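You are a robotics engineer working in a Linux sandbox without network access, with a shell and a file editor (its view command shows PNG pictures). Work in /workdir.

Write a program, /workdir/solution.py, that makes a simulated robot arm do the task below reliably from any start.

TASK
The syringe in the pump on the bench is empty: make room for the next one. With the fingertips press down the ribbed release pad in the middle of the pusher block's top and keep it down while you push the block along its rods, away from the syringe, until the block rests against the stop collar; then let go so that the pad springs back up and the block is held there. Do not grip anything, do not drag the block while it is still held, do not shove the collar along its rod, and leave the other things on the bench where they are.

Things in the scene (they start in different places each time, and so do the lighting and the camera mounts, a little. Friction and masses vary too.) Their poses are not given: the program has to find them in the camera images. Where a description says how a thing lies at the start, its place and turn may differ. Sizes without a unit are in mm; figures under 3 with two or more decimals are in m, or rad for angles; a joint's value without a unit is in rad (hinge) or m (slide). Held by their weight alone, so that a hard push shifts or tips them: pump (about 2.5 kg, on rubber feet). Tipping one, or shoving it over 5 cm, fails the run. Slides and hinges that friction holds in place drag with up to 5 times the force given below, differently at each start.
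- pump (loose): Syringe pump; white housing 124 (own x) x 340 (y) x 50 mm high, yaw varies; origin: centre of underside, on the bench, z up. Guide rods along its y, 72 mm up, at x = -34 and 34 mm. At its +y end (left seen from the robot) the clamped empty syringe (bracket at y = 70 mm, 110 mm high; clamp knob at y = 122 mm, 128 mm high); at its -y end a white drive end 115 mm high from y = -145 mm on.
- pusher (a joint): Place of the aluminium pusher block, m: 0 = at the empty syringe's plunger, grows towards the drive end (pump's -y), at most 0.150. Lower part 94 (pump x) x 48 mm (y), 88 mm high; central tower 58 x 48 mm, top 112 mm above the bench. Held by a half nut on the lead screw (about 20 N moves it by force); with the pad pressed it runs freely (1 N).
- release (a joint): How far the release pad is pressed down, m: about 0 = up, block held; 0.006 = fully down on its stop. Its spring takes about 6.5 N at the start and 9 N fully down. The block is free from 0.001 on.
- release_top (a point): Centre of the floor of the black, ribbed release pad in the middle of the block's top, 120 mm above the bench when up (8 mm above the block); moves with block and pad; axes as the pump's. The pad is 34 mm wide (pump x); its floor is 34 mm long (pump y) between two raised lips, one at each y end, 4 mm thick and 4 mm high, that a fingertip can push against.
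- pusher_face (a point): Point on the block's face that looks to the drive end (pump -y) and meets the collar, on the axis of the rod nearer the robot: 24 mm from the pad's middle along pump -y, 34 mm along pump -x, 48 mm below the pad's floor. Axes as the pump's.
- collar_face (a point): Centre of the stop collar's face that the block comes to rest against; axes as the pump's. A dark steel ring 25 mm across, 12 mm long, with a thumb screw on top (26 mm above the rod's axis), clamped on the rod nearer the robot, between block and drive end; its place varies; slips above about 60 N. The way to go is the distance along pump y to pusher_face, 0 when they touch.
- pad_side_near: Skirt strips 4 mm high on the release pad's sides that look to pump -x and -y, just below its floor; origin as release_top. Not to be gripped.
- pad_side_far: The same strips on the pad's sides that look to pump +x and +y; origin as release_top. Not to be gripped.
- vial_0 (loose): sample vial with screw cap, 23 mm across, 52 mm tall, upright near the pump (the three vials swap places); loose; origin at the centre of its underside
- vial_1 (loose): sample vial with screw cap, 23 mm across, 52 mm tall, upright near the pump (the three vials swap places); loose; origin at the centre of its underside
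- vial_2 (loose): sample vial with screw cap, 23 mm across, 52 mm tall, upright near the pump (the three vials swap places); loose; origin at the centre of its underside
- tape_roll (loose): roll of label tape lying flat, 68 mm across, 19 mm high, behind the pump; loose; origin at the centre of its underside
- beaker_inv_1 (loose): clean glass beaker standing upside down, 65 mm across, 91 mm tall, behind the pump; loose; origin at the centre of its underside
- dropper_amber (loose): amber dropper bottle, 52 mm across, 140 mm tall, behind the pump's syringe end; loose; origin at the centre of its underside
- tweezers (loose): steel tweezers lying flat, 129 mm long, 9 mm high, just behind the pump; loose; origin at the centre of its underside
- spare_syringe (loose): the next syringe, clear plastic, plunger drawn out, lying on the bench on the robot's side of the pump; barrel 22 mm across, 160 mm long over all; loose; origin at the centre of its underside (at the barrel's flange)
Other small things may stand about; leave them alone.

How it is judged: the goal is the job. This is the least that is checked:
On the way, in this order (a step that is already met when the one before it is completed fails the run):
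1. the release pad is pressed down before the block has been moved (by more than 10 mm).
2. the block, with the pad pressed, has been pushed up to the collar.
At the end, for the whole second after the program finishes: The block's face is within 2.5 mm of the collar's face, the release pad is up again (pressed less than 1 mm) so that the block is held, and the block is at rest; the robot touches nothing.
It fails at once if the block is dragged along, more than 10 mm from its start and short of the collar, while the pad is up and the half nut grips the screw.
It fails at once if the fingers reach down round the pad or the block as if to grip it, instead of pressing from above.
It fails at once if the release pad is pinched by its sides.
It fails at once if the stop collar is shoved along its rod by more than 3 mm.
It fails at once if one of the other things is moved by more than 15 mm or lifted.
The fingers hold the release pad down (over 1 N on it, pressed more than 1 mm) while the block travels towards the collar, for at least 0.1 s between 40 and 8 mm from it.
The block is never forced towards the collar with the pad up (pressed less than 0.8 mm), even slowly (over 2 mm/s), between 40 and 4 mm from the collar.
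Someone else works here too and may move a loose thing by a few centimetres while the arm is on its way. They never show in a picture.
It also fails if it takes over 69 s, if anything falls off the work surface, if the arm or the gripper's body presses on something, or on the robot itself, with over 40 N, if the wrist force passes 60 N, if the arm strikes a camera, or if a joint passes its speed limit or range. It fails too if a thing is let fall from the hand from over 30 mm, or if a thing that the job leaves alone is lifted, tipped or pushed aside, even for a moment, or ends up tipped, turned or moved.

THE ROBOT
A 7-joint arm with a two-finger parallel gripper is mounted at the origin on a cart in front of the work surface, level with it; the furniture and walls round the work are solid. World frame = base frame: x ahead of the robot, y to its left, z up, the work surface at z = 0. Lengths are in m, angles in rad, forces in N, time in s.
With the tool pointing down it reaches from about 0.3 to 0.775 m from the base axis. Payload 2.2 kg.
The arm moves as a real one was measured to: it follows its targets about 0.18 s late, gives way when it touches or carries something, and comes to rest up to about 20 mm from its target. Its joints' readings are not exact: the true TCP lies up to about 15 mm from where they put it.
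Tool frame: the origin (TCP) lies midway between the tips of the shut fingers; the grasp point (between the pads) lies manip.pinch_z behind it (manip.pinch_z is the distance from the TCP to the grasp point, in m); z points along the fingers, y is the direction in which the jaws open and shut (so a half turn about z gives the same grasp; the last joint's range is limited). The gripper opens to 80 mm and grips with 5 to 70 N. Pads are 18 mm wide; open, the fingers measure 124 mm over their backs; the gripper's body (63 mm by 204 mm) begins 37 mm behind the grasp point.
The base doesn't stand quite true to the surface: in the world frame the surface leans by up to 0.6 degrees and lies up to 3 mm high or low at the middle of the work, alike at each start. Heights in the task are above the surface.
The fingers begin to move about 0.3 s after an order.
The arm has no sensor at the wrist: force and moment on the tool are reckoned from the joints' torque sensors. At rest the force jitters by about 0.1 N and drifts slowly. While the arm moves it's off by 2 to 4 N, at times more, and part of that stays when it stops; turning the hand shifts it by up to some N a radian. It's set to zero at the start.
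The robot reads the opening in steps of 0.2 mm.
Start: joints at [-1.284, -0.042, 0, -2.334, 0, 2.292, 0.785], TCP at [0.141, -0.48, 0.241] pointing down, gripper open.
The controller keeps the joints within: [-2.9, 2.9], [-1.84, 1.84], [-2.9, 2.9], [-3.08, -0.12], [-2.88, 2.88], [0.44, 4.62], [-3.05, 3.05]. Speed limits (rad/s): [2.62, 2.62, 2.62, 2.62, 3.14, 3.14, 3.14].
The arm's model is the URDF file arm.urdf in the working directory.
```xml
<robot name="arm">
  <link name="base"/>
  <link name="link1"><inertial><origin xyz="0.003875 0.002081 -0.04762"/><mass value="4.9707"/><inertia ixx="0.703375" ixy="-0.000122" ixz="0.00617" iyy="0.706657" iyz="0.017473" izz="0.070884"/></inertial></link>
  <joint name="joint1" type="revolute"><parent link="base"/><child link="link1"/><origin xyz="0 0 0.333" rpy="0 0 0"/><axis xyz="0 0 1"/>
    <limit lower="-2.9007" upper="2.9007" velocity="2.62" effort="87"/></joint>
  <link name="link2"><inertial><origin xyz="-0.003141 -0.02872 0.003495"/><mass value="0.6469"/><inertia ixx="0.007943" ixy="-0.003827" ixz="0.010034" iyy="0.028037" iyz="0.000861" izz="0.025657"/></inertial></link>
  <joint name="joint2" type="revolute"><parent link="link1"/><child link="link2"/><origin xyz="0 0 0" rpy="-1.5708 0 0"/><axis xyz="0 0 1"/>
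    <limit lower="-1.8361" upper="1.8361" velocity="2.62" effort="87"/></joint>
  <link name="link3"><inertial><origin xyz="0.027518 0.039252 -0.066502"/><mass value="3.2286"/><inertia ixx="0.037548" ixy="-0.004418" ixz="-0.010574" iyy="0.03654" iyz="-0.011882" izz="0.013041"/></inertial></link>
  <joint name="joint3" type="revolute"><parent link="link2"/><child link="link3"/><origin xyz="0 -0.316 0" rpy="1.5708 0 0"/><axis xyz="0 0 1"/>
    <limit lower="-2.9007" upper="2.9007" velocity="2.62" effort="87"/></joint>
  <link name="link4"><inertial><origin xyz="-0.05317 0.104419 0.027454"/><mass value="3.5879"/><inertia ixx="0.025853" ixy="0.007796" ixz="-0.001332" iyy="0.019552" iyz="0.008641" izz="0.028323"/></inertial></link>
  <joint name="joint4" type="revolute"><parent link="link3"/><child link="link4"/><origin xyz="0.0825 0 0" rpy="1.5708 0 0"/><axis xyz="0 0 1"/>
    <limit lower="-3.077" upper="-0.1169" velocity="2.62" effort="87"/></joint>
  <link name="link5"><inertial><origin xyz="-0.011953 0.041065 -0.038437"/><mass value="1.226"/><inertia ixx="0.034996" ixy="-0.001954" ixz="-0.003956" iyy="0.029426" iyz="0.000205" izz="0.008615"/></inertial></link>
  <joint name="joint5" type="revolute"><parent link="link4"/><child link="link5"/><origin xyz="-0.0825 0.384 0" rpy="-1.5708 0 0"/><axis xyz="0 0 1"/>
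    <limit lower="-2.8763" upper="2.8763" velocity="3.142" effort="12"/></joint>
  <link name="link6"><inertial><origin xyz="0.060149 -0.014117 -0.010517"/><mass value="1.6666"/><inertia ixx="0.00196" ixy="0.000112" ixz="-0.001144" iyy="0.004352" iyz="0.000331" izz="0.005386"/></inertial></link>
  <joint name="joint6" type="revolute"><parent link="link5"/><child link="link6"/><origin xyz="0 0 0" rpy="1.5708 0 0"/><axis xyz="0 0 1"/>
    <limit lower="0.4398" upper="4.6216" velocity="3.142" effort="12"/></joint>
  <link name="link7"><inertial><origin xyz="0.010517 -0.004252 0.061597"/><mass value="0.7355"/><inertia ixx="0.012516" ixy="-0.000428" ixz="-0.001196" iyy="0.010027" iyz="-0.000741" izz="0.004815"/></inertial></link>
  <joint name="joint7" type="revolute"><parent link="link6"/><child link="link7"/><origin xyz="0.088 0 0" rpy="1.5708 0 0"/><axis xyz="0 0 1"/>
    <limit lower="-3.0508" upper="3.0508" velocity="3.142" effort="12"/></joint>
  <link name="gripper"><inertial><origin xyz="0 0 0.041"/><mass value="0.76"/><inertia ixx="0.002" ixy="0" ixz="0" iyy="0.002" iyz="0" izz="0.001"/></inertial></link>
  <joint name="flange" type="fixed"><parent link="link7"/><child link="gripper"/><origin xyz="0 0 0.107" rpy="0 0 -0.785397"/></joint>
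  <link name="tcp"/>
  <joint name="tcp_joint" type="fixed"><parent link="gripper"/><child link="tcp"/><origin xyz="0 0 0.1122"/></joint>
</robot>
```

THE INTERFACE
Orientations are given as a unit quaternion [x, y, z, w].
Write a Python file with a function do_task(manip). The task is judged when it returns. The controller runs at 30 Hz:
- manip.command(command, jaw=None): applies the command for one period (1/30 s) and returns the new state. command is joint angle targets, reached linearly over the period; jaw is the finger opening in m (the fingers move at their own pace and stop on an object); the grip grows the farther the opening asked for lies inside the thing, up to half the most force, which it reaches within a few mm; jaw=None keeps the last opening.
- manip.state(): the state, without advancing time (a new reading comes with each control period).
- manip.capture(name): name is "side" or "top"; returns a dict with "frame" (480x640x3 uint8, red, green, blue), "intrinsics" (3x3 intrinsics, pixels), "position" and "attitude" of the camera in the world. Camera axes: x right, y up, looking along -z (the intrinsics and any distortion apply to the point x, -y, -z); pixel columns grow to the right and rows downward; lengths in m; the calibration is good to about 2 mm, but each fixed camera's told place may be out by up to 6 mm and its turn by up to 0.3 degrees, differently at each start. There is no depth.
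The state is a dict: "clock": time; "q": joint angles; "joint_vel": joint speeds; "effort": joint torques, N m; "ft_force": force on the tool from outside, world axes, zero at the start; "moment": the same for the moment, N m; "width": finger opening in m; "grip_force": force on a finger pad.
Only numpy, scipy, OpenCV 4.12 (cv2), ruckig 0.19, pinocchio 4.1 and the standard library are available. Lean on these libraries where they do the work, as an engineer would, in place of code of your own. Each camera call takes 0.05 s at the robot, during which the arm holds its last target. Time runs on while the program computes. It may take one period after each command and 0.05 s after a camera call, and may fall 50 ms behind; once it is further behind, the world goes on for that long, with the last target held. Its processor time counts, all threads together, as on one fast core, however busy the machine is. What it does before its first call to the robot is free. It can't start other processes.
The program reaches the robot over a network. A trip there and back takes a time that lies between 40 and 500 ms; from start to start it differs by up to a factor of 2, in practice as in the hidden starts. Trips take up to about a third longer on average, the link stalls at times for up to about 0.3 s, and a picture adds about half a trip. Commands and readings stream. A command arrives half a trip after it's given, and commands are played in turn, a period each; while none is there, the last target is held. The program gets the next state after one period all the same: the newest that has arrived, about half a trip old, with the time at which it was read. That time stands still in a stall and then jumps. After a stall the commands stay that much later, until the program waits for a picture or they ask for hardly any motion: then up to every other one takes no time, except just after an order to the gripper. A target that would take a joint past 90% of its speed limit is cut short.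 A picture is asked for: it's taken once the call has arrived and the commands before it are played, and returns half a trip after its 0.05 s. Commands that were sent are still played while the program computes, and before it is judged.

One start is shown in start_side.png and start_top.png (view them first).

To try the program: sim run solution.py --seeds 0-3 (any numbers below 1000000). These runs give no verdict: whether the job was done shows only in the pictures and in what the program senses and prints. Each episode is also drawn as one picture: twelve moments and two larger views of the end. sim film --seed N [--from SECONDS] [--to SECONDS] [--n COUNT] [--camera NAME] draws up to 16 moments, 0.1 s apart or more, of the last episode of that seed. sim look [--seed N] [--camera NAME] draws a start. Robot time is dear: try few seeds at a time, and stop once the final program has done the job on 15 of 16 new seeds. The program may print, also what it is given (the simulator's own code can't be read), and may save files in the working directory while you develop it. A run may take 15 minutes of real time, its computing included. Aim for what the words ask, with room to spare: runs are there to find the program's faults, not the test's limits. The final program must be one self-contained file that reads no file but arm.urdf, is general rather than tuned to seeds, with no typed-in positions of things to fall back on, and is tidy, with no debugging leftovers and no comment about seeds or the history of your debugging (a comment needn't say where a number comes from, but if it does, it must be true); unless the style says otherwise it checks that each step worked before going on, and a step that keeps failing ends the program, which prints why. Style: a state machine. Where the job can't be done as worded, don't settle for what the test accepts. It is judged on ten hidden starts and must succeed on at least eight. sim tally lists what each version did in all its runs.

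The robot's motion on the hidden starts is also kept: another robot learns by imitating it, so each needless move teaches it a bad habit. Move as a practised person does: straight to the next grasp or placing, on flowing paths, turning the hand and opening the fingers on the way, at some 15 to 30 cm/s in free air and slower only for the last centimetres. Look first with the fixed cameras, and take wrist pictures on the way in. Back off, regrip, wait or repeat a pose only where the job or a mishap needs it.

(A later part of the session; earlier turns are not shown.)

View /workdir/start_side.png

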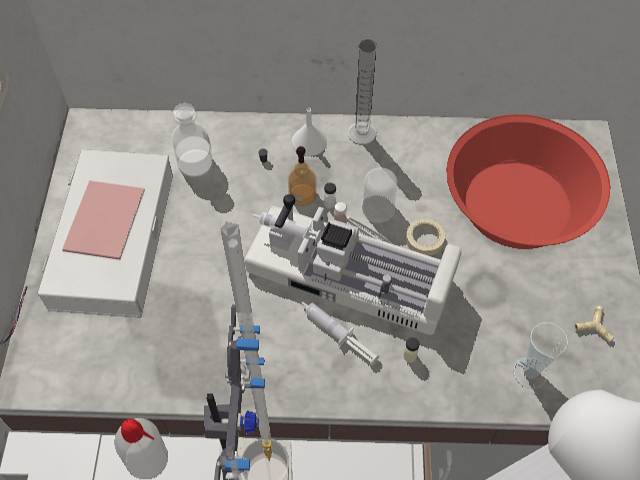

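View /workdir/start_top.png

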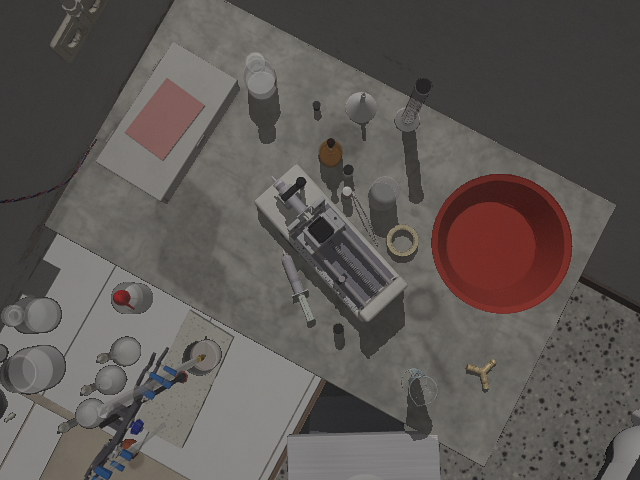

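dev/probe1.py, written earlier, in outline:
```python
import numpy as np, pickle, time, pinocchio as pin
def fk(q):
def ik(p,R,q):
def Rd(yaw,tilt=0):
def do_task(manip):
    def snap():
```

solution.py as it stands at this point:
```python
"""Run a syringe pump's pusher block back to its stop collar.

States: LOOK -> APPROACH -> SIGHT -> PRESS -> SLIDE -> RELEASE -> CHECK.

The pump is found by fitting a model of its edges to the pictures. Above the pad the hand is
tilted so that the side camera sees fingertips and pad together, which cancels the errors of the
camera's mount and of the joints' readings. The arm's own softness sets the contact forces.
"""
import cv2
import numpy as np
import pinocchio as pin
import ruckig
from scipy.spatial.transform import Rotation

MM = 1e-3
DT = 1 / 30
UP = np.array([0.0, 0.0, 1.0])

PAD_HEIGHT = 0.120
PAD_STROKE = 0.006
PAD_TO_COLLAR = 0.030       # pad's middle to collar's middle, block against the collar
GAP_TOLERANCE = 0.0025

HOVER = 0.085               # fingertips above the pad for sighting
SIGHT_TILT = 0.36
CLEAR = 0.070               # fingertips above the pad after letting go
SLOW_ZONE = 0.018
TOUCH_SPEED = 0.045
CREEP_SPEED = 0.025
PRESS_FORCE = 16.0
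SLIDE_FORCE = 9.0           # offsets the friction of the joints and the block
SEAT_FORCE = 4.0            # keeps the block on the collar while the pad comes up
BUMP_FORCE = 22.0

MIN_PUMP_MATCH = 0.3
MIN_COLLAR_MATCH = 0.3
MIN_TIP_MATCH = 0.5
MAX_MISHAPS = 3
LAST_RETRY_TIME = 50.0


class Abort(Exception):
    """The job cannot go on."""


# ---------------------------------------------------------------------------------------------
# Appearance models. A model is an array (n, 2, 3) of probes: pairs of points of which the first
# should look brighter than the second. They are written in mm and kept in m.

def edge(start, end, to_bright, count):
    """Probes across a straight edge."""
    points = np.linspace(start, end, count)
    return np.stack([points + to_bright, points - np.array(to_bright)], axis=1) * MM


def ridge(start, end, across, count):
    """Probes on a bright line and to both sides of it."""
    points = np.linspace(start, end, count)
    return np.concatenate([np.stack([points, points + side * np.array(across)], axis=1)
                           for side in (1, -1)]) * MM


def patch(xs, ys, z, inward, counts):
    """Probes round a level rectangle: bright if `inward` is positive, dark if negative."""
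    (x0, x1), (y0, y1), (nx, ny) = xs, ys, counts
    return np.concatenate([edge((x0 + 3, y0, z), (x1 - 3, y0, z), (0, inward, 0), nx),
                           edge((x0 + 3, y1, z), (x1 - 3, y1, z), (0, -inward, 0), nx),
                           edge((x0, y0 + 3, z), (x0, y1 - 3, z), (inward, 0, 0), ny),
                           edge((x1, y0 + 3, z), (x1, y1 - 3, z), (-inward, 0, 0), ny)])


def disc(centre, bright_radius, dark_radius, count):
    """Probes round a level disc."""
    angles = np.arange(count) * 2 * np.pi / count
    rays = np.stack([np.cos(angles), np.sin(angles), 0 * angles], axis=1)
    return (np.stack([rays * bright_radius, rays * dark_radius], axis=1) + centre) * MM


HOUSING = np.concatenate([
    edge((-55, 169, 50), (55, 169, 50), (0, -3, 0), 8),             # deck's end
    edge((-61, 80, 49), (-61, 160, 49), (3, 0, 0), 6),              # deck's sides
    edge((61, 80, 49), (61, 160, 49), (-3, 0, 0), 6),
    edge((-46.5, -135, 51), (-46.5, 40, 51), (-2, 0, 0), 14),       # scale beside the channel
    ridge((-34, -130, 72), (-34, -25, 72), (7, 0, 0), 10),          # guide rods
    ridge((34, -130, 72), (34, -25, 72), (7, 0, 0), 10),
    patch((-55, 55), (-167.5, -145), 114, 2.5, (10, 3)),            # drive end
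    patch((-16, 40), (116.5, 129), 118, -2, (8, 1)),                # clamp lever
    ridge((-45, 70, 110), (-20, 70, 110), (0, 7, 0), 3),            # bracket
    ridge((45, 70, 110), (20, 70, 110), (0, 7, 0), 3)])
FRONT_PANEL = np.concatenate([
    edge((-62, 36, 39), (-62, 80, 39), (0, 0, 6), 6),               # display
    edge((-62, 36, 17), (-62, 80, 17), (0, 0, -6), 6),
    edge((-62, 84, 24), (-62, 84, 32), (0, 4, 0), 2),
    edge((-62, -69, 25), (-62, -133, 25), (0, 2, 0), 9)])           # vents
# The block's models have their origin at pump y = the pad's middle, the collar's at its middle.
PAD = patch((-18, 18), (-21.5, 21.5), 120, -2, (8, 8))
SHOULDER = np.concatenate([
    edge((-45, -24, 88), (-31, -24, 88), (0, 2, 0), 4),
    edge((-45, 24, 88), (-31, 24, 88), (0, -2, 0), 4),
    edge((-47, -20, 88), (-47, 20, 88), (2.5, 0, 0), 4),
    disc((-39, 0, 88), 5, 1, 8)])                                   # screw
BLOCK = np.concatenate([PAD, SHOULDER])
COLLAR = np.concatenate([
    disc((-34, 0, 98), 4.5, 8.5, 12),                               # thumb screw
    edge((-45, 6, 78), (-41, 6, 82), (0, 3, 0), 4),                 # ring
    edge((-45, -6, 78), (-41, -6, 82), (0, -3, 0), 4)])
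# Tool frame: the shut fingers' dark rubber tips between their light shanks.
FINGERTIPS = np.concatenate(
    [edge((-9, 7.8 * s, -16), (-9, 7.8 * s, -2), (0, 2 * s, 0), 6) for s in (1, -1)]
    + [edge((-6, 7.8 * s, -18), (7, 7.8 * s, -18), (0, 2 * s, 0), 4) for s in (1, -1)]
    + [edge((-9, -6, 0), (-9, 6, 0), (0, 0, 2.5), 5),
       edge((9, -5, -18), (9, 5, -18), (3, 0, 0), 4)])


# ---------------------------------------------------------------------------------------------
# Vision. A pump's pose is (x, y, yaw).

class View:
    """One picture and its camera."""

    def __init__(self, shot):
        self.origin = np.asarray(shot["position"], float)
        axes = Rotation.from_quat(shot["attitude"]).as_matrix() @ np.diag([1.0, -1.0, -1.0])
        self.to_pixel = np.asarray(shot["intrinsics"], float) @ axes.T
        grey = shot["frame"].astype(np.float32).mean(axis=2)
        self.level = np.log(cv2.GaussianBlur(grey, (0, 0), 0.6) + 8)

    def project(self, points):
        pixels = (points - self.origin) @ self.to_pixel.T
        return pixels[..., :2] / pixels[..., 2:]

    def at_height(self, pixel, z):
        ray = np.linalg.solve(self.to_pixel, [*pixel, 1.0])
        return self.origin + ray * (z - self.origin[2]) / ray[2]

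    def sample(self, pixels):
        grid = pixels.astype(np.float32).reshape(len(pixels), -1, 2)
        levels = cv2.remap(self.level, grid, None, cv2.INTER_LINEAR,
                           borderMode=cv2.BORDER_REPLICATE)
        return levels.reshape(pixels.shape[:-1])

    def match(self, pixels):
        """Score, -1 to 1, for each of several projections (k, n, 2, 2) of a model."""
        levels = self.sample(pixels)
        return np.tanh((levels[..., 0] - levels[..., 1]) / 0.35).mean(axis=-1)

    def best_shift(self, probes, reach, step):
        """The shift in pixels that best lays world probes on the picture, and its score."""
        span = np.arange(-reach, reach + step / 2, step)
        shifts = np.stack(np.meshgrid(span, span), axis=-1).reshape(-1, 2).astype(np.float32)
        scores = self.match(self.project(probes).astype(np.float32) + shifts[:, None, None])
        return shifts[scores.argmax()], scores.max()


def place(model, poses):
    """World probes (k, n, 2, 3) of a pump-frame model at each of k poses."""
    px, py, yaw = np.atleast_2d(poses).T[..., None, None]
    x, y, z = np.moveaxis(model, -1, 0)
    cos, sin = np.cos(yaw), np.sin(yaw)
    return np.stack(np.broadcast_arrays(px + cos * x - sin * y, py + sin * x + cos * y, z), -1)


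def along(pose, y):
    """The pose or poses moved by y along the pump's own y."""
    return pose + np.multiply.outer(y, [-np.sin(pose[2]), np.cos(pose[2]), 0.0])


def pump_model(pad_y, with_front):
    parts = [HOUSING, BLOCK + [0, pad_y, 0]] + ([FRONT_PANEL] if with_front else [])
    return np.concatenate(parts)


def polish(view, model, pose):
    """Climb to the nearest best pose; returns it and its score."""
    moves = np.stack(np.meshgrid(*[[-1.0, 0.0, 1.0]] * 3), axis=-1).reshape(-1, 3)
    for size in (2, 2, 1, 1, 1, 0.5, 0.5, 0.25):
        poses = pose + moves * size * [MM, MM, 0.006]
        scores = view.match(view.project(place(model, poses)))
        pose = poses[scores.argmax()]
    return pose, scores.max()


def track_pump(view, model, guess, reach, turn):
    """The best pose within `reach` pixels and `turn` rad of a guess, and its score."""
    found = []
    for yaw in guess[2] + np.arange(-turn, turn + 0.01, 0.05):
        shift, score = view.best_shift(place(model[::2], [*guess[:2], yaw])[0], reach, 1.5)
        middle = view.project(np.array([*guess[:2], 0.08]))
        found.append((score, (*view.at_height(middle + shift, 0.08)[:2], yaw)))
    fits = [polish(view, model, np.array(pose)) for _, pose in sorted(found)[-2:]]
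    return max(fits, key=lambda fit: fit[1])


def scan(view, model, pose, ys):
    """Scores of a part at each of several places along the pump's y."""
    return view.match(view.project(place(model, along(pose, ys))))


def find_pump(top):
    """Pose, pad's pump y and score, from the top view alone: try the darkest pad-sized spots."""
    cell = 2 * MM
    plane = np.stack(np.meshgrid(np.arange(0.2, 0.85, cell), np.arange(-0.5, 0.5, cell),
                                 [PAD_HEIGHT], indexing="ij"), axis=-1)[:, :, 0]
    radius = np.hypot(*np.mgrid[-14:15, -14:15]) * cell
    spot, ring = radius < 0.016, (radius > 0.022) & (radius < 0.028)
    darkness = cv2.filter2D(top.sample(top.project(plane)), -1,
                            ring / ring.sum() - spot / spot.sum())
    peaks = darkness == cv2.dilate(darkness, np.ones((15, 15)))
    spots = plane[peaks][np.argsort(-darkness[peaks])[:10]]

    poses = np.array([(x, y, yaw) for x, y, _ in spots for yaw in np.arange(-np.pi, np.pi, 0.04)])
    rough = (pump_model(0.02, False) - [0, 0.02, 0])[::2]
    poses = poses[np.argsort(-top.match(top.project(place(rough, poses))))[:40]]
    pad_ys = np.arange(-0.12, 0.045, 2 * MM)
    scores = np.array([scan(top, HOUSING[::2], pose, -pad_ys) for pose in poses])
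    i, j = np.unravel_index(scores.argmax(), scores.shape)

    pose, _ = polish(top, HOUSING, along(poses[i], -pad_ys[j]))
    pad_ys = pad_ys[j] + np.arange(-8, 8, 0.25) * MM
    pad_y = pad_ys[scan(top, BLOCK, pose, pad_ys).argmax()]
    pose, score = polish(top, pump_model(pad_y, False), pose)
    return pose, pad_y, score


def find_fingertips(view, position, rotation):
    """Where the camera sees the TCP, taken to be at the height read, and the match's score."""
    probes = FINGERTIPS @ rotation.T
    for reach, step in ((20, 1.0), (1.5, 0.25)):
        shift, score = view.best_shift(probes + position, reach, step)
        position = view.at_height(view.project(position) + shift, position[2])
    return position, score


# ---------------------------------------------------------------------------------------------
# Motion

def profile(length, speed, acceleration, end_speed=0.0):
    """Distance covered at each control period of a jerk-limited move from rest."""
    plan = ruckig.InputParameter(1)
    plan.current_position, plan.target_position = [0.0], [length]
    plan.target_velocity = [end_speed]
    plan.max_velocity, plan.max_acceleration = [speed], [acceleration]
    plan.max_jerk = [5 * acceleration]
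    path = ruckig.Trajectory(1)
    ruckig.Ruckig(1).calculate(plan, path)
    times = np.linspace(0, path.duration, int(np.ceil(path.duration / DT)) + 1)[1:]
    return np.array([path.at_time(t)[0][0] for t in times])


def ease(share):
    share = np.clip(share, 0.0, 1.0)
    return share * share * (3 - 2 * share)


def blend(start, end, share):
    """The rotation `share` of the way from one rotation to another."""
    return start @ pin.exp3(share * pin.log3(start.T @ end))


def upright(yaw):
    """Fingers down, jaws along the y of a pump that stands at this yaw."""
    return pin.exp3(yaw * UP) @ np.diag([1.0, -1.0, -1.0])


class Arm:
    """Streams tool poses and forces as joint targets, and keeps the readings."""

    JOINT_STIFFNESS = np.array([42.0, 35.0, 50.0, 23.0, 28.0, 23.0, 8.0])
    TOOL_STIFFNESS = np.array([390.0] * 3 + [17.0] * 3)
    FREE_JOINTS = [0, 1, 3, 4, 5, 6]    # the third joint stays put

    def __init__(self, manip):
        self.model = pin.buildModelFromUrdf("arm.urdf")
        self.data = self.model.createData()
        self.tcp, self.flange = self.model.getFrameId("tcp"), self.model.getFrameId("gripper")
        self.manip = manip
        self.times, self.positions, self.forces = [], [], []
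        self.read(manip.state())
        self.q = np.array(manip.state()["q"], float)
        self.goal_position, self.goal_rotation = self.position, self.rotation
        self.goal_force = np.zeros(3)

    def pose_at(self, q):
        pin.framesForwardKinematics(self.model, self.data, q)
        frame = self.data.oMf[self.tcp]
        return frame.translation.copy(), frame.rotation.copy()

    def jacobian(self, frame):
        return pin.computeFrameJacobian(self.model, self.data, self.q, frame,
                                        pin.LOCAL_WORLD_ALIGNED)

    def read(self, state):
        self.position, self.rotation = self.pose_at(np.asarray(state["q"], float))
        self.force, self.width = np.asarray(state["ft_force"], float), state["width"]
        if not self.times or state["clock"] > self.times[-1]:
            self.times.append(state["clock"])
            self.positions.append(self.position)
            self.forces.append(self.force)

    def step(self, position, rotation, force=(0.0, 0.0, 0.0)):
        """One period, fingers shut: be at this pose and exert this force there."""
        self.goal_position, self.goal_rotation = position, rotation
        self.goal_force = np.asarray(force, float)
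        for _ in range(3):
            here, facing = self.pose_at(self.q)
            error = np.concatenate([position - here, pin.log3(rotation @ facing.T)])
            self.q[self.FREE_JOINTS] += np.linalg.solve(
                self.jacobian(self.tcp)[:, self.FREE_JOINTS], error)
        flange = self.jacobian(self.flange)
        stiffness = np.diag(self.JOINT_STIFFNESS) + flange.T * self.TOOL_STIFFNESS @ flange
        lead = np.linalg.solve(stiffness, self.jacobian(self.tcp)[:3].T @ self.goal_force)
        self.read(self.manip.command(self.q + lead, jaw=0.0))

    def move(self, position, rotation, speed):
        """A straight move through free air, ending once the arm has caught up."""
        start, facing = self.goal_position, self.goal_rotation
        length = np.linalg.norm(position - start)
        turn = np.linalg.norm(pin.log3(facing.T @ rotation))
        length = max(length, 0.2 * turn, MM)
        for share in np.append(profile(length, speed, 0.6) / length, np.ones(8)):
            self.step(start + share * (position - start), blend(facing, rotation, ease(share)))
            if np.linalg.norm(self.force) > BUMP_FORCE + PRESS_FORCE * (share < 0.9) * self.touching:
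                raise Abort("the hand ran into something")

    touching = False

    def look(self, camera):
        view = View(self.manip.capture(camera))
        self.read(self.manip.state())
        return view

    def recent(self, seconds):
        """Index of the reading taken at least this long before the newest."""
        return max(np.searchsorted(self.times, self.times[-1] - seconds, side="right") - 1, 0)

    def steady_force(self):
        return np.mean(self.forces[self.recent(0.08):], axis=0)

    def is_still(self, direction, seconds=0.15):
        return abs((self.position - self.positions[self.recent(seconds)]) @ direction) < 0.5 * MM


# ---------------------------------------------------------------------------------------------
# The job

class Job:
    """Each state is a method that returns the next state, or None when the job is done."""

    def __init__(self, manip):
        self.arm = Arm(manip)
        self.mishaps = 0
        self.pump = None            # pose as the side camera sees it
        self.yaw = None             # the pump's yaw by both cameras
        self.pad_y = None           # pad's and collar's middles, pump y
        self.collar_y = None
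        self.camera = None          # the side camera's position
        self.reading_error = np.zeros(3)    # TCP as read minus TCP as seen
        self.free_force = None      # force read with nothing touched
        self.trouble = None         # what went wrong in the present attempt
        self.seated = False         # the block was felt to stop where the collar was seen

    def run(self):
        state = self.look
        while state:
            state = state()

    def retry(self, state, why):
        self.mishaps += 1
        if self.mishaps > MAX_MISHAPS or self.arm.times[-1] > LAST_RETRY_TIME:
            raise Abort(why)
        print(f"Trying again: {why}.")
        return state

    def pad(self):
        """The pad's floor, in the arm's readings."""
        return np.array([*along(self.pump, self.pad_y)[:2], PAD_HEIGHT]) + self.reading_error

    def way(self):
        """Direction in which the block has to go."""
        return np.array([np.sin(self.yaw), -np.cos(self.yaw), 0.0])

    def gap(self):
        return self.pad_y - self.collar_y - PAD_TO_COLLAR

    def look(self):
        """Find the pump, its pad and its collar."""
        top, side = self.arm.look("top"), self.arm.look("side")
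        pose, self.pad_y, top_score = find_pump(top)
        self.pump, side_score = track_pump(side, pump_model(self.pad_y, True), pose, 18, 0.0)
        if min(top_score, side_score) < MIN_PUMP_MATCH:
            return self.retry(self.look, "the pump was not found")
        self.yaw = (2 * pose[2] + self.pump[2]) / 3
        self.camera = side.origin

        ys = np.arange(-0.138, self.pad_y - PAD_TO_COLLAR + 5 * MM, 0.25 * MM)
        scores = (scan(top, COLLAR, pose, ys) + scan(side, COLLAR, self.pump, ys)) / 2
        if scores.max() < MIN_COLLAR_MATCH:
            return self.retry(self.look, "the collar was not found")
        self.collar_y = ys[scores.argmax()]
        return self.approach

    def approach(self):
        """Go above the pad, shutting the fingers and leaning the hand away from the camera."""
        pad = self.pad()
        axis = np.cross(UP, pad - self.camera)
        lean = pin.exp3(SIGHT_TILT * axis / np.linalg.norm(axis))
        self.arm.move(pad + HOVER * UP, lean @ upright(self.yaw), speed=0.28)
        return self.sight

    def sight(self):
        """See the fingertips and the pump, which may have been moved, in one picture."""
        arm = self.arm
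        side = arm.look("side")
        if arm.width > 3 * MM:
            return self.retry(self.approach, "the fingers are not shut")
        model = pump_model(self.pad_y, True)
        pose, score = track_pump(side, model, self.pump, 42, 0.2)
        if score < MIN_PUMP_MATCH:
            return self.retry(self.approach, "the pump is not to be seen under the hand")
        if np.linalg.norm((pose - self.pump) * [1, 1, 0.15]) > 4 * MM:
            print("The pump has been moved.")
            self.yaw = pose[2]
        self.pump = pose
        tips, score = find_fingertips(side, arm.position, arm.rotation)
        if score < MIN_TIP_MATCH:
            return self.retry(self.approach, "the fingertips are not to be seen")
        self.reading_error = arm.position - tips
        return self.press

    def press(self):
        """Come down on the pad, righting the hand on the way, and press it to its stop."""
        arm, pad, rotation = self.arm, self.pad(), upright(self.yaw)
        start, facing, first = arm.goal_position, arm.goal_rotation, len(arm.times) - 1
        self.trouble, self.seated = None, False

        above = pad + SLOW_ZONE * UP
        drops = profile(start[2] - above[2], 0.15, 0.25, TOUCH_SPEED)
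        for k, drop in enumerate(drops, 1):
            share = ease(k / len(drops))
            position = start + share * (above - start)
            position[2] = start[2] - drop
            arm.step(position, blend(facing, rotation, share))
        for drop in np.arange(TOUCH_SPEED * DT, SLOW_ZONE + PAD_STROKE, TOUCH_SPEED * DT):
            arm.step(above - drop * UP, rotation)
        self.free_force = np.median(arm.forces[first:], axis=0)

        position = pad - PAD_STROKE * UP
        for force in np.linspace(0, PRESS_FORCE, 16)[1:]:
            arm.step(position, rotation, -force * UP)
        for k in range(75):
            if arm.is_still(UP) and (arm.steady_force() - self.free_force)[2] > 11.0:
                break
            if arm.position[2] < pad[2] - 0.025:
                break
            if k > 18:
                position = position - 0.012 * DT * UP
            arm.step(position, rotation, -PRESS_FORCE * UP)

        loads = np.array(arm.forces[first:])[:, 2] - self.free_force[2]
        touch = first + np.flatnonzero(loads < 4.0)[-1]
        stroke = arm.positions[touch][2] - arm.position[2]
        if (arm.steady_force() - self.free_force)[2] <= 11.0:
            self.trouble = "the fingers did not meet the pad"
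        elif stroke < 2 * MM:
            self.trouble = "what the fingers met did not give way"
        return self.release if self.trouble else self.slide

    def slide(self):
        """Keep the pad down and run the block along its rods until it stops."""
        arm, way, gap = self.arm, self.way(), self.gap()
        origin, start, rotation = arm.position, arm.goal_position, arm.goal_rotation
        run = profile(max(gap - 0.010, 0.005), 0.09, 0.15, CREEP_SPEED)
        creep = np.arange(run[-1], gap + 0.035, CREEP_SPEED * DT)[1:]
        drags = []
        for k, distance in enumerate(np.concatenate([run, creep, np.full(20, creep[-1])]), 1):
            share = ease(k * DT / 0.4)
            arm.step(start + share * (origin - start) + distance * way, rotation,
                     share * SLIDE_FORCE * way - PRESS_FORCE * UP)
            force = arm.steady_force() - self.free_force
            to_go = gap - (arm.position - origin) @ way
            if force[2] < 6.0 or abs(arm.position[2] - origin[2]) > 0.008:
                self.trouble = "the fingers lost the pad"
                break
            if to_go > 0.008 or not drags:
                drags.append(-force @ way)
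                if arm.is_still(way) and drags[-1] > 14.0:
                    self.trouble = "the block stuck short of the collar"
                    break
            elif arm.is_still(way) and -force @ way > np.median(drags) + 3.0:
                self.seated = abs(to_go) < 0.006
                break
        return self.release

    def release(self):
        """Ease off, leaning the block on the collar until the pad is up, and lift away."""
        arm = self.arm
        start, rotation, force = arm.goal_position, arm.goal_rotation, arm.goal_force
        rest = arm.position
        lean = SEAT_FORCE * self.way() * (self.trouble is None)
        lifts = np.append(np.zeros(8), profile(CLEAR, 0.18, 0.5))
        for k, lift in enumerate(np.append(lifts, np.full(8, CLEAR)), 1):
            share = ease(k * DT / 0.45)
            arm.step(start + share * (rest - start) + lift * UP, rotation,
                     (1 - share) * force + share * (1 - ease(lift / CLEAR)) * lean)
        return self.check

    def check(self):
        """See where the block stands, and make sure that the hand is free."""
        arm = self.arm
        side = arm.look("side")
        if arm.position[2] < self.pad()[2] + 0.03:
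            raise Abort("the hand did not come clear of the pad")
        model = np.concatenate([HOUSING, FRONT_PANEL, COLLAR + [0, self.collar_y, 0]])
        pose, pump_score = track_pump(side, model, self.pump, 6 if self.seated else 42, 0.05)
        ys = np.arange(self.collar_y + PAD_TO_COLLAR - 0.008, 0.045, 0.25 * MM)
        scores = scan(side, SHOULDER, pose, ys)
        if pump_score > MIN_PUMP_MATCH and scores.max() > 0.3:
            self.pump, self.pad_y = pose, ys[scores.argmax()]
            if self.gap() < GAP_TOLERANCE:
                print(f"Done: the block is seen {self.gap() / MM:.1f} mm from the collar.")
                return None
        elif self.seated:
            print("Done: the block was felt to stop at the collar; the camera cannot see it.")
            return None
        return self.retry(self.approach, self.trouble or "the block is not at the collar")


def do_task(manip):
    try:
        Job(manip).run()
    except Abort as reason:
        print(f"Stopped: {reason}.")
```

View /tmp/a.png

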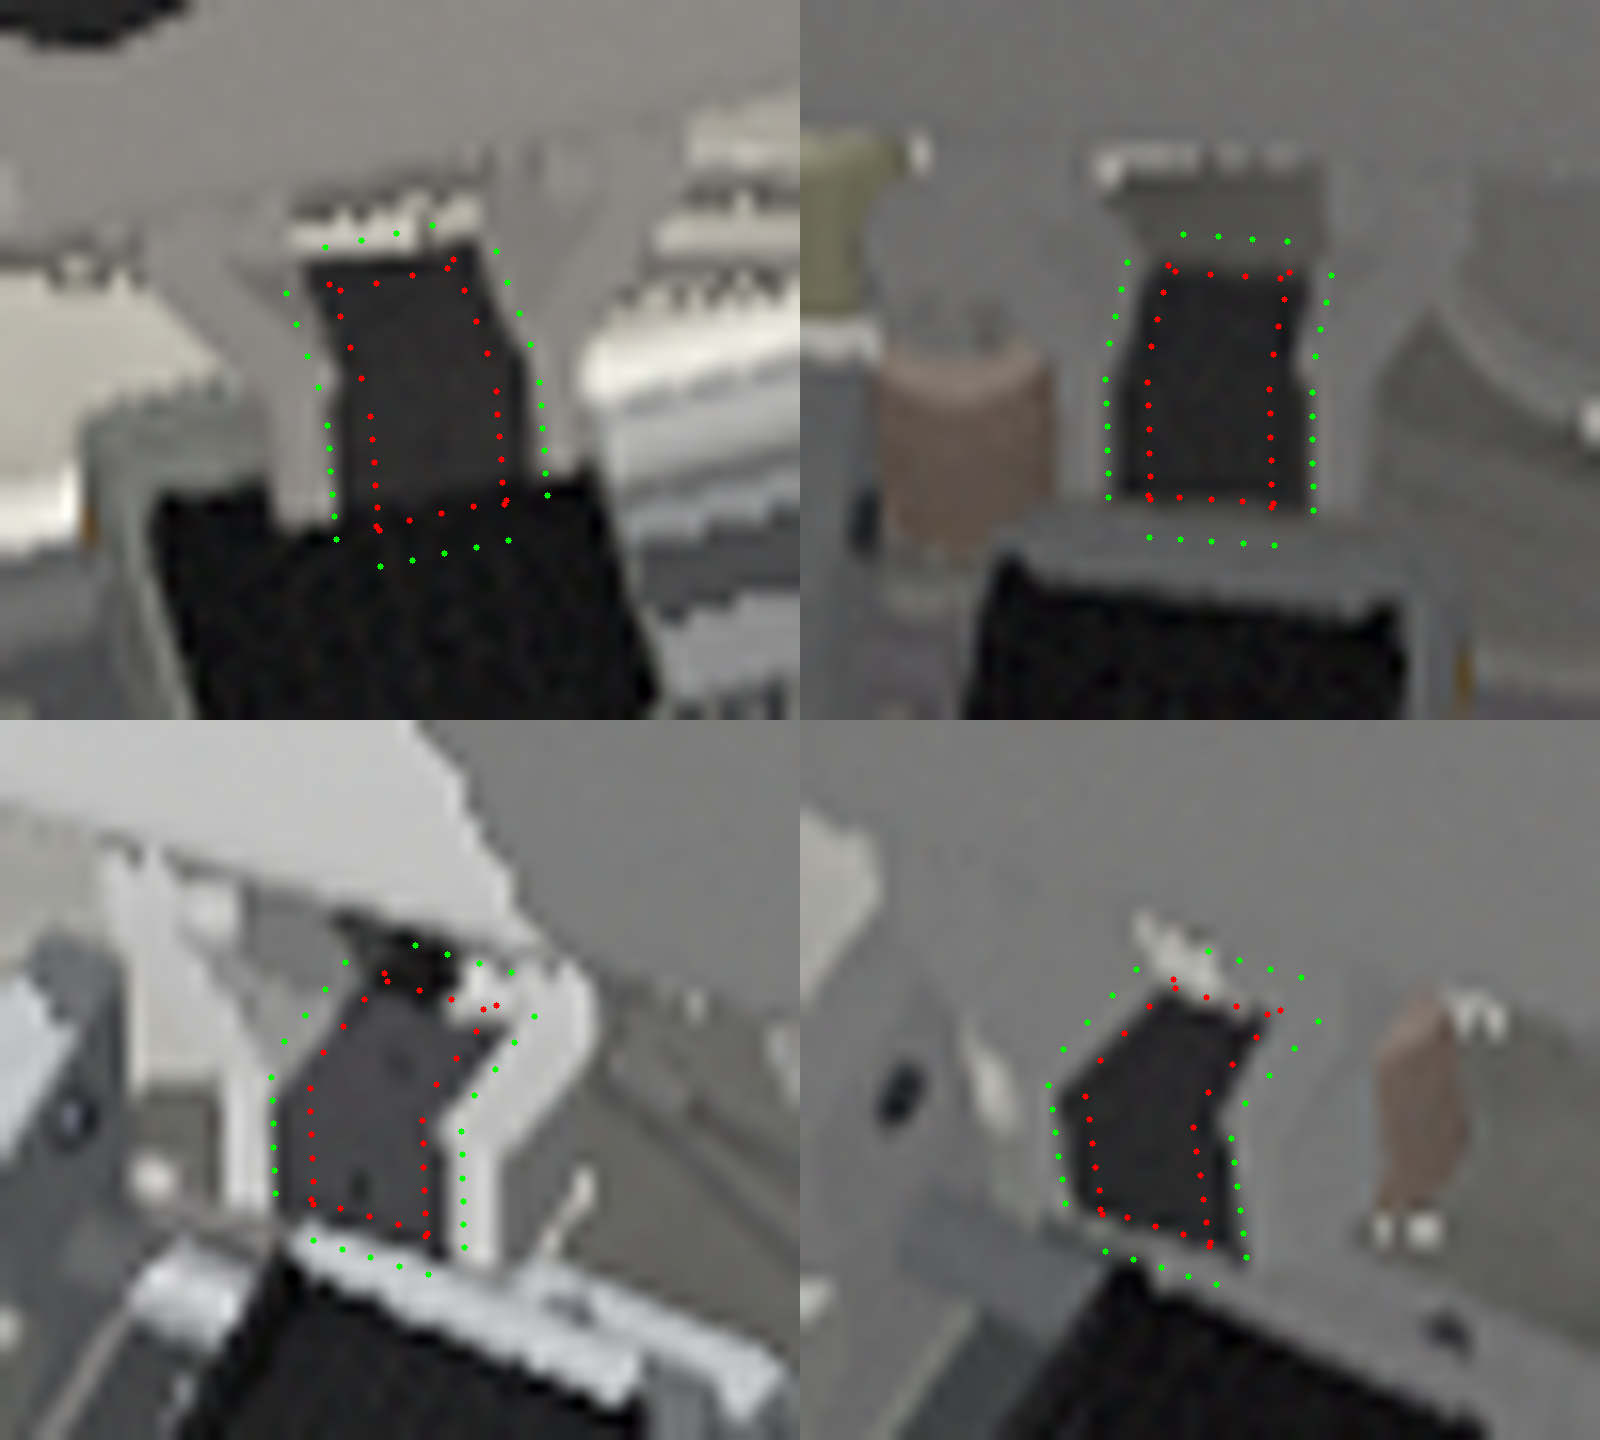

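```bash
cd /workdir; python - <<'E'
s=open('solution.py').read()
s=s.replace("""[edge((-9, 7.8 * s, -16), (-9, 7.8 * s, -2), (0, 2 * s, 0), 6) for s in (1, -1)]
    + [edge((-6, 7.8 * s, -18), (7, 7.8 * s, -18), (0, 2 * s, 0), 4) for s in (1, -1)]
    + [edge((-9, -6, 0), (-9, 6, 0), (0, 0, 2.5), 5),
       edge((9, -5, -18), (9, 5, -18), (3, 0, 0), 4)])""","""[edge((-8.5, 8.3 * s, -15), (-8.5, 8.3 * s, -2), (0, 2 * s, 0), 6) for s in (1, -1)]
    + [edge((-6, 8.1 * s, -17), (6, 8.1 * s, -17), (0, 2 * s, 0), 4) for s in (1, -1)]
    + [edge((-8.5, -6, 0), (-8.5, 6, 0), (0, 0, 2.5), 5),
       edge((8.5, -5, -17), (8.5, 5, -17), (3, 0, 0), 4)])""")
open('solution.py','w').write(s)
E
cat > dev/wrap_tail.py <<'E'


# ---- development logging ----
import pickle as _pk
class _Proxy:
    def __init__(s,m): s.m=m; s.log=[]; s.pics=[]; s.job=None; s.name=''
    def state(s): return s.m.state()
    def command(s,q,jaw=None):
        r=s.m.command(q,jaw); a=s.job.arm; s.log.append((s.name,q.copy(),r,a.goal_position.copy(),a.goal_force.copy())); return r
    def capture(s,n):
        c=s.m.capture(n); s.pics.append((s.name,n,c,s.m.state())); return c
def do_task(manip):
    p=_Proxy(manip); job=p.job=Job(p); st=job.look; snaps=[]
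    try:
        while st:
            p.name=st.__name__; st=st()
            snaps.append((p.name,{k:v for k,v in vars(job).items() if k!='arm'}))
            print(p.name,'%.2f'%job.arm.times[-1],end='; ')
    except Abort as e: print('ABORT',e)
    finally:
        _pk.dump((p.log,p.pics,snaps),open('data/run_%.3f_%.3f.pkl'%(snaps[0][1]['pump'][0],snaps[0][1]['yaw']),'wb'))
        print('\nid %.3f_%.3f'%(snaps[0][1]['pump'][0],snaps[0][1]['yaw']))
E
cat > dev/go.sh <<'E'
cd /workdir; cat solution.py dev/wrap_tail.py > dev/logged.py; sim run dev/logged.py --seeds $1
E
cat > dev/ana.py <<'E'
import sys,pickle,glob,os; sys.path.insert(0,'dev'); sys.path.insert(0,'.')
from solution import *
from probe1 import fk
np.set_printoptions(suppress=True,linewidth=220)
def summary(f,verbose=0):
    log,pics,snaps=pickle.load(open(f,'rb')); S={}
    for n,d in snaps: S.setdefault(n,d)
    if 'press' not in S: print(f,'no press'); return
    j=S['press']; Rz=pin.exp3(j['yaw']*UP); pad=np.array([*along(j['pump'],j['pad_y'])[:2],0])+j['reading_error']*[1,1,0]
    rows=[(n,s['clock'],(g-pad)@Rz*1e3,gf@Rz,(fk(s['q'])[0]-pad)@Rz*1e3,(s['ft_force']-j['free_force'])@Rz) for n,q,s,g,gf in log]
    if verbose:
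        for r in [r for r in rows if r[0]!='approach'][::verbose]: print(r[0],'%.2f'%r[1],*[x.round(1) for x in r[2:]])
    pr=[r for r in rows if r[0]=='press']; sl=[r for r in rows if r[0]=='slide']; rl=[r for r in rows if r[0]=='release']
    touch=[r for r in pr if r[5][2]<4][-1]; gap=(j['pad_y']-j['collar_y']-.03)*1e3
    print(f[9:-4],'err',(j['reading_error']*1e3).round(1),'touch',touch[4].round(1),'down',pr[-1][4].round(1),'F',pr[-1][5].round(1),end=' ')
    if sl:
        F=np.array([r[5] for r in sl]); F2=np.array([r[5] for r in rl]); c=S['check']
        print('gap %.1f went %.1f'%(gap,pr[-1][4][1]-min(r[4][1] for r in sl+rl[:12])),'Fz %.1f..%.1f drag %.1f push %.1f pull %.1f'%(F[:,2].min(),F[:,2].max(),np.median(F[:,1]),max(F[:,1].max(),F2[:,1].max()),F2[:,2].min()),'seated',c['seated'],'endgap %.1f'%((c['pad_y']-c['collar_y']-.03)*1e3),'shift',((c['pump']-j['pump'])*1e3).round(1),c['trouble'])
if __name__=='__main__':
    fs=sorted(glob.glob('data/run_*'),key=os.path.getmtime)
    if '_' in sys.argv[1]: summary(f'data/run_{sys.argv[1]}.pkl',int(sys.argv[2]))
    else:
        for f in fs[-int(sys.argv[1]):]: summary(f,int(sys.argv[2]) if len(sys.argv)>2 else 0)
E
sh dev/go.sh 0-1; python dev/ana.py 2 4
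```

```text
seed 0: ran (12.95 s, 0.22 s of it while the program computed)
  peaks (forces smoothed over 0.04 s; joint_speed as a share of its limit): {'wrist_N': 23.78, 'joint_speed': 0.28}
  printed:
    look 0.62; approach 4.50; sight 4.87; press 7.25; slide 9.65; release 11.18; Done: the block is seen 1.3 mm from the collar.
    check 11.55; 
    id 0.556_-1.038
seed 1: ran (13.41 s, 0.22 s of it while the program computed)
  peaks (forces smoothed over 0.04 s; joint_speed as a share of its limit): {'wrist_N': 24.81, 'joint_speed': 0.28}
  printed:
    look 0.84; approach 4.52; sight 5.02; press 7.42; slide 9.93; release 11.45; Done: the block is seen -1.3 mm from the collar.
    check 11.97; 
    id 0.481_-0.286
seed 0 drawn, picture: /workdir/pics/film_13_0.png
seed 1 drawn, picture: /workdir/pics/film_13_1.png
2 run
press 5.16 [ -9.6   0.1 205. ] [0. 0. 0.] [-12.7  -5.1 198.5] [ 0.5 -0.2 -0.1]
press 5.29 [ -9.    0.1 204.1] [0. 0. 0.] [-12.7  -5.1 198.5] [ 0.3  0.1 -0.1]
press 5.42 [ -7.8   0.1 200. ] [0. 0. 0.] [-12.7  -5.1 198.5] [0.6 0.  0.1]
press 5.56 [ -6.3   0.1 191.6] [0. 0. 0.] [-12.7  -5.1 198.5] [ 0.5 -0.1  0. ]
press 5.68 [ -4.6   0.1 179.5] [0. 0. 0.] [-12.7  -5.1 198.5] [-0.1 -0.1 -0. ]
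press 5.83 [ -2.9   0.  165.8] [0. 0. 0.] [ -9.9  -3.1 198.5] [ 0.3 -0.2 -0.9]
press 5.96 [ -1.4   0.  153.3] [0. 0. 0.] [ -4.8  -0.8 193.9] [-0.2 -0.5 -0.2]
press 6.09 [ -0.4   0.  144.3] [0. 0. 0.] [ -2.1   0.3 183.3] [ 0.2  0.5 -0.6]
press 6.22 [  0.   0. 138.] [0. 0. 0.] [ -1.5   0.4 170.4] [-0.4  0.5 -0.1]
press 6.36 [  0.   0. 132.] [0. 0. 0.] [ -1.4  -0.2 157.6] [-0.5  0.5  0.5]
press 6.49 [  0.   0. 126.] [0. 0. 0.] [ -1.4  -0.9 146.5] [ 0.6 -0.2  0.6]
press 6.62 [  0.   0. 120.] [0. 0. 0.] [ -1.8  -1.4 138.5] [-0.3  0.   1.5]
press 6.76 [  0.   0. 114.] [ 0.   0.  -1.1] [ -2.1  -1.8 133.2] [-0.5 -0.8  1.1]
press 6.89 [  0.   0. 114.] [ 0.   0.  -5.3] [ -1.9  -1.7 129.2] [-2.5 -1.1  6.3]
press 7.03 [  0.   0. 114.] [ 0.   0.  -9.6] [ -1.9  -1.8 128.7] [-1.7 -0.7  7.4]
press 7.16 [  0.   0. 114.] [  0.    0.  -13.9] [ -2.   -1.8 126.9] [-2.9 -0.4  7.8]
press 7.29 [  0.   0. 114.] [  0.   0. -16.] [ -1.9  -1.8 123.5] [-5.9 -3.8 20.6]
press 7.42 [  0.   0. 114.] [  0.   0. -16.] [ -2.   -1.9 123.4] [-4.6 -2.3 20.6]
slide 7.55 [ -0.5  -0.8 116.4] [ -0.   -2.3 -16. ] [ -2.2  -2.  123.3] [-3.6 -1.  22.1]
slide 7.69 [ -1.5  -3.6 121. ] [ -0.   -6.7 -16. ] [ -2.2  -2.  123.2] [-3.1 -0.7 23.5]
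slide 7.82 [ -2.   -8.5 123.4] [  0.  -9. -16.] [ -2.2  -2.  123.2] [-3.  -0.7 23.8]
slide 7.95 [ -2.  -15.5 123.4] [  0.  -9. -16.] [ -2.3  -2.1 123.2] [-2.4  0.1 24.4]
slide 8.08 [ -2.  -25.  123.4] [  0.  -9. -16.] [ -2.2  -2.5 123.1] [-3.1  4.4 25.4]
slide 8.22 [ -2.  -36.3 123.4] [  0.  -9. -16.] [ -2.2  -5.9 123.1] [-3.2  5.5 22.7]
slide 8.36 [ -2.  -47.8 123.4] [  0.  -9. -16.] [ -2.2 -13.6 123.1] [-3.3  3.7 23.8]
slide 8.49 [ -2.  -58.  123.4] [  0.  -9. -16.] [ -2.1 -22.5 123.1] [-2.   4.4 24. ]
slide 8.62 [ -2.  -65.7 123.4] [  0.  -9. -16.] [ -2.1 -32.8 123.1] [-3.1  5.5 24.4]
slide 8.75 [ -2.  -70.8 123.4] [  0.  -9. -16.] [ -2.1 -43.7 123.1] [-3.2  5.3 23.7]
slide 8.89 [ -2.  -74.4 123.4] [  0.  -9. -16.] [ -2.2 -56.  123.2] [-3.1  4.7 23.7]
slide 9.03 [ -2.  -77.7 123.4] [  0.  -9. -16.] [ -2.3 -65.8 123.3] [-2.1  3.  22.7]
slide 9.15 [ -2.  -81.  123.4] [  0.  -9. -16.] [ -2.4 -72.5 123.3] [-1.5  3.5 23.9]
slide 9.29 [ -2.  -84.4 123.4] [  0.  -9. -16.] [ -2.4 -77.2 123.4] [-2.9  5.7 23. ]
slide 9.42 [ -2.  -87.7 123.4] [  0.  -9. -16.] [ -2.5 -80.  123.4] [-2.1  4.3 22.5]
slide 9.56 [ -2.  -91.  123.4] [  0.  -9. -16.] [ -2.5 -83.1 123.4] [-2.   4.7 23.4]
slide 9.68 [ -2.  -94.4 123.4] [  0.  -9. -16.] [ -2.5 -86.1 123.4] [-1.4  4.8 23.4]
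slide 9.82 [ -2.  -97.7 123.4] [  0.  -9. -16.] [ -2.5 -87.8 123.4] [-3.7  7.6 23. ]
release 9.95 [  -2.  -100.   123.4] [ -0.   -8.9 -15.7] [ -2.6 -87.8 123.5] [-3.4  8.1 21.9]
release 10.09 [ -2.2 -96.4 123.5] [  0.   -7.5 -11. ] [ -2.6 -88.  123.5] [-2.9 10.4 21.8]
release 10.22 [ -2.4 -91.  123.5] [ 0.  -5.3 -4.1] [ -2.6 -88.1 123.5] [-2.4 12.3 21.2]
release 10.36 [ -2.6 -87.9 125.2] [-0.  -4.  -0.1] [ -2.6 -88.1 123.6] [-2.4 12.9 20.6]
release 10.49 [ -2.6 -87.8 133.5] [ 0.  -3.8  0. ] [ -2.6 -87.8 123.9] [-1.9 10.3 16.3]
release 10.62 [ -2.6 -87.8 149.2] [ 0.  -2.8  0. ] [ -2.5 -87.5 124.3] [-1.1  6.7  9.6]
release 10.76 [ -2.6 -87.8 167.7] [-0.  -1.2  0. ] [ -2.2 -87.2 125.3] [-4.2  2.2  8.3]
release 10.89 [ -2.6 -87.8 183.4] [-0.  -0.2  0. ] [ -2.2 -87.1 127.8] [-3.9  2.9  7. ]
release 11.03 [ -2.6 -87.8 191.7] [-0. -0.  0.] [ -2.3 -87.5 134.1] [-0.2  0.8 -0.2]
release 11.16 [ -2.6 -87.8 193.4] [-0. -0.  0.] [ -3.2 -88.3 144. ] [-0.5  0.1  0.9]
release 11.28 [ -2.6 -87.8 193.5] [0. 0. 0.] [ -3.1 -88.2 159.1] [-0.2 -0.9  0.4]
release 11.43 [ -2.6 -87.8 193.5] [0. 0. 0.] [ -2.8 -88.  176.3] [-0.4 -0.7  0.9]
0.481_-0.286 err [ 9.1 -2.6  0. ] touch [ -2.   -1.8 130. ] down [ -2.   -1.9 123.4] F [-4.6 -2.3 20.6] gap 82.5 went 86.2 Fz 20.8..25.4 drag 4.6 push 13.5 pull -0.7 seated True endgap -1.3 shift [-0.5  0.1 -9.5] None
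press 5.02 [-21.3 -10.1 205. ] [0. 0. 0.] [-20.8 -16.  198.3] [-0.2 -0.4 -0.1]
press 5.15 [-20.1  -9.5 204.1] [0. 0. 0.] [-20.8 -16.  198.3] [-0.2 -0.3 -0. ]
press 5.28 [-17.5  -8.3 200. ] [0. 0. 0.] [-20.8 -16.  198.3] [ 0.1 -0.5  0.2]
press 5.42 [-14.   -6.6 191.6] [0. 0. 0.] [-20.8 -16.  198.3] [-0.  -0.4  0.2]
press 5.55 [-10.2  -4.8 179.5] [0. 0. 0.] [-20.1 -14.4 198.5] [-0.8  0.5  0.7]
press 5.67 [ -6.4  -3.  165.8] [0. 0. 0.] [-16.5  -8.8 196.4] [0.4 0.1 1.1]
press 5.82 [ -3.2  -1.5 153.3] [0. 0. 0.] [-11.4  -3.8 186.4] [-0.2  0.3  0.7]
press 5.94 [ -0.9  -0.4 144.3] [0. 0. 0.] [ -8.   -1.3 173.6] [ 0.8  0.7 -0.5]
press 6.08 [  0.   0. 138.] [0. 0. 0.] [ -5.1  -0.3 159.8] [-0.8  0.7 -1.2]
press 6.22 [  0.   0. 132.] [0. 0. 0.] [ -2.6  -0.6 147.7] [ 1.   0.4 -1. ]
press 6.35 [  0.   0. 126.] [0. 0. 0.] [ -1.1  -1.4 139.7] [ 0.1  0.8 -0.5]
press 6.48 [  0.   0. 120.] [0. 0. 0.] [ -0.8  -2.4 134.1] [-0.   0.4 -0.2]
press 6.61 [  0.   0. 114.] [ 0.   0.  -1.1] [ -0.8  -2.8 129.7] [ 0.   0.3 -0.8]
press 6.75 [  0.   0. 114.] [ 0.   0.  -5.3] [ -0.7  -2.5 125.4] [-1.5 -0.9  4.8]
press 6.88 [  0.   0. 114.] [ 0.   0.  -9.6] [ -0.8  -1.6 125.5] [-1.5 -0.4  5.3]
press 7.02 [  0.   0. 114.] [  0.    0.  -13.9] [ -0.8  -1.6 122.7] [-0.2  0.2  6.1]
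press 7.15 [  0.   0. 114.] [  0.   0. -16.] [ -0.9  -1.  120. ] [-0.1 -0.8 15.6]
slide 7.28 [ -0.   -0.  114.1] [  0.   -0.2 -16. ] [ -0.9  -1.1 119.9] [-0.4  0.5 17. ]
slide 7.41 [ -0.4  -1.  116.2] [ -0.   -3.4 -16. ] [ -1.   -1.2 119.8] [-0.1  0.2 19.4]
slide 7.55 [ -0.8  -4.1 119. ] [  0.   -7.6 -16. ] [ -1.   -1.2 119.8] [-0.   0.4 19.4]
slide 7.68 [ -0.9  -9.5 120. ] [  0.  -9. -16.] [ -1.   -1.3 119.7] [ 0.1  2.  20.6]
slide 7.82 [ -0.9 -17.3 120. ] [  0.  -9. -16.] [ -0.9  -1.9 119.6] [ 0.4  3.1 22.9]
slide 7.95 [ -0.9 -27.6 120. ] [  0.  -9. -16.] [ -1.   -6.6 119.6] [-0.5  2.  22.9]
slide 8.08 [ -0.9 -39.4 120. ] [  0.  -9. -16.] [ -1.  -14.4 119.6] [-0.3  3.2 22.3]
slide 8.21 [ -0.9 -51.2 120. ] [  0.  -9. -16.] [ -1.1 -22.8 119.7] [ 0.2  1.8 23.2]
slide 8.35 [ -0.9 -63.  120. ] [  0.  -9. -16.] [ -1.2 -33.3 119.7] [ 0.7  2.6 22.1]
slide 8.48 [ -0.9 -73.4 120. ] [  0.  -9. -16.] [ -1.3 -44.5 119.7] [ 0.7  3.  23. ]
slide 8.62 [ -0.9 -81.2 120. ] [  0.  -9. -16.] [ -1.5 -56.4 119.7] [ 0.7  2.1 22.6]
slide 8.75 [ -0.9 -86.5 120. ] [  0.  -9. -16.] [ -1.6 -68.2 119.7] [-0.1  3.3 22. ]
slide 8.88 [ -0.9 -90.1 120. ] [  0.  -9. -16.] [ -1.8 -79.  119.7] [-0.1  2.6 22. ]
slide 9.01 [ -0.9 -93.4 120. ] [  0.  -9. -16.] [ -1.9 -87.2 119.8] [ 0.6  1.1 22.3]
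slide 9.15 [ -0.9 -96.8 120. ] [  0.  -9. -16.] [ -2.  -93.7 119.8] [ 0.3  3.  22.4]
slide 9.28 [  -0.9 -100.1  120. ] [  0.  -9. -16.] [ -2.  -97.6 119.8] [ 0.5  2.5 23.4]
slide 9.42 [  -0.9 -103.4  120. ] [  0.  -9. -16.] [  -2.1 -101.1  119.8] [ 1.2  1.9 21.6]
slide 9.55 [  -0.9 -106.8  120. ] [  0.  -9. -16.] [  -2.  -102.6  119.7] [-0.3  4.8 22.4]
release 9.68 [  -0.9 -109.1  119.9] [  0.   -8.9 -15.7] [  -2.  -102.7  119.7] [ 0.2  6.8 20.5]
release 9.82 [  -1.3 -107.2  119.9] [  0.   -7.5 -11. ] [  -2.  -102.8  119.7] [-0.   9.2 20.4]
release 9.95 [  -1.7 -104.4  119.8] [ 0.  -5.3 -4.1] [  -2.1 -102.9  119.7] [ 0.1 10.4 20.2]
release 10.08 [  -2.  -102.7  121.5] [-0.  -4.  -0.1] [  -2.1 -102.7  119.8] [-0.3  8.7 16. ]
release 10.22 [  -2.  -102.7  129.8] [ 0.  -3.8  0. ] [  -2.1 -102.4  120.2] [0.5 6.7 9.4]
release 10.35 [  -2.  -102.7  145.5] [ 0.  -2.8  0. ] [  -2.1 -102.   121. ] [-0.3  1.6  7.6]
release 10.48 [  -2.  -102.7  163.9] [-0.  -1.2  0. ] [  -2.  -101.9  123. ] [-1.9  1.2  5.7]
release 10.62 [  -2.  -102.7  179.6] [-0.  -0.2  0. ] [  -2.1 -102.   128.2] [ 0.2  4.3 -3.4]
release 10.74 [  -2.  -102.7  187.9] [-0. -0.  0.] [  -2.5 -103.   133.9] [-0.3  0.9 -2.3]
release 10.88 [  -2.  -102.7  189.7] [ 0. -0.  0.] [  -2.9 -104.1  149.2] [ 0.3  1.1 -1. ]
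release 11.02 [  -2.  -102.7  189.7] [0. 0. 0.] [  -2.8 -103.2  167.7] [ 0.6  0.5 -0.4]
release 11.14 [  -2.  -102.7  189.7] [0. 0. 0.] [  -2.9 -103.3  179.1] [-0.2  0.1  0.3]
0.556_-1.038 err [ 19.8 -13.8  -0. ] touch [ -0.8  -2.7 126.1] down [ -0.9  -1.1 120. ] F [-0.5  0.4 15.6] gap 99.0 went 101.8 Fz 17.0..23.4 drag 2.5 push 10.4 pull -3.8 seated True endgap 1.3 shift [ 0.5 -0.5  3. ] None
```

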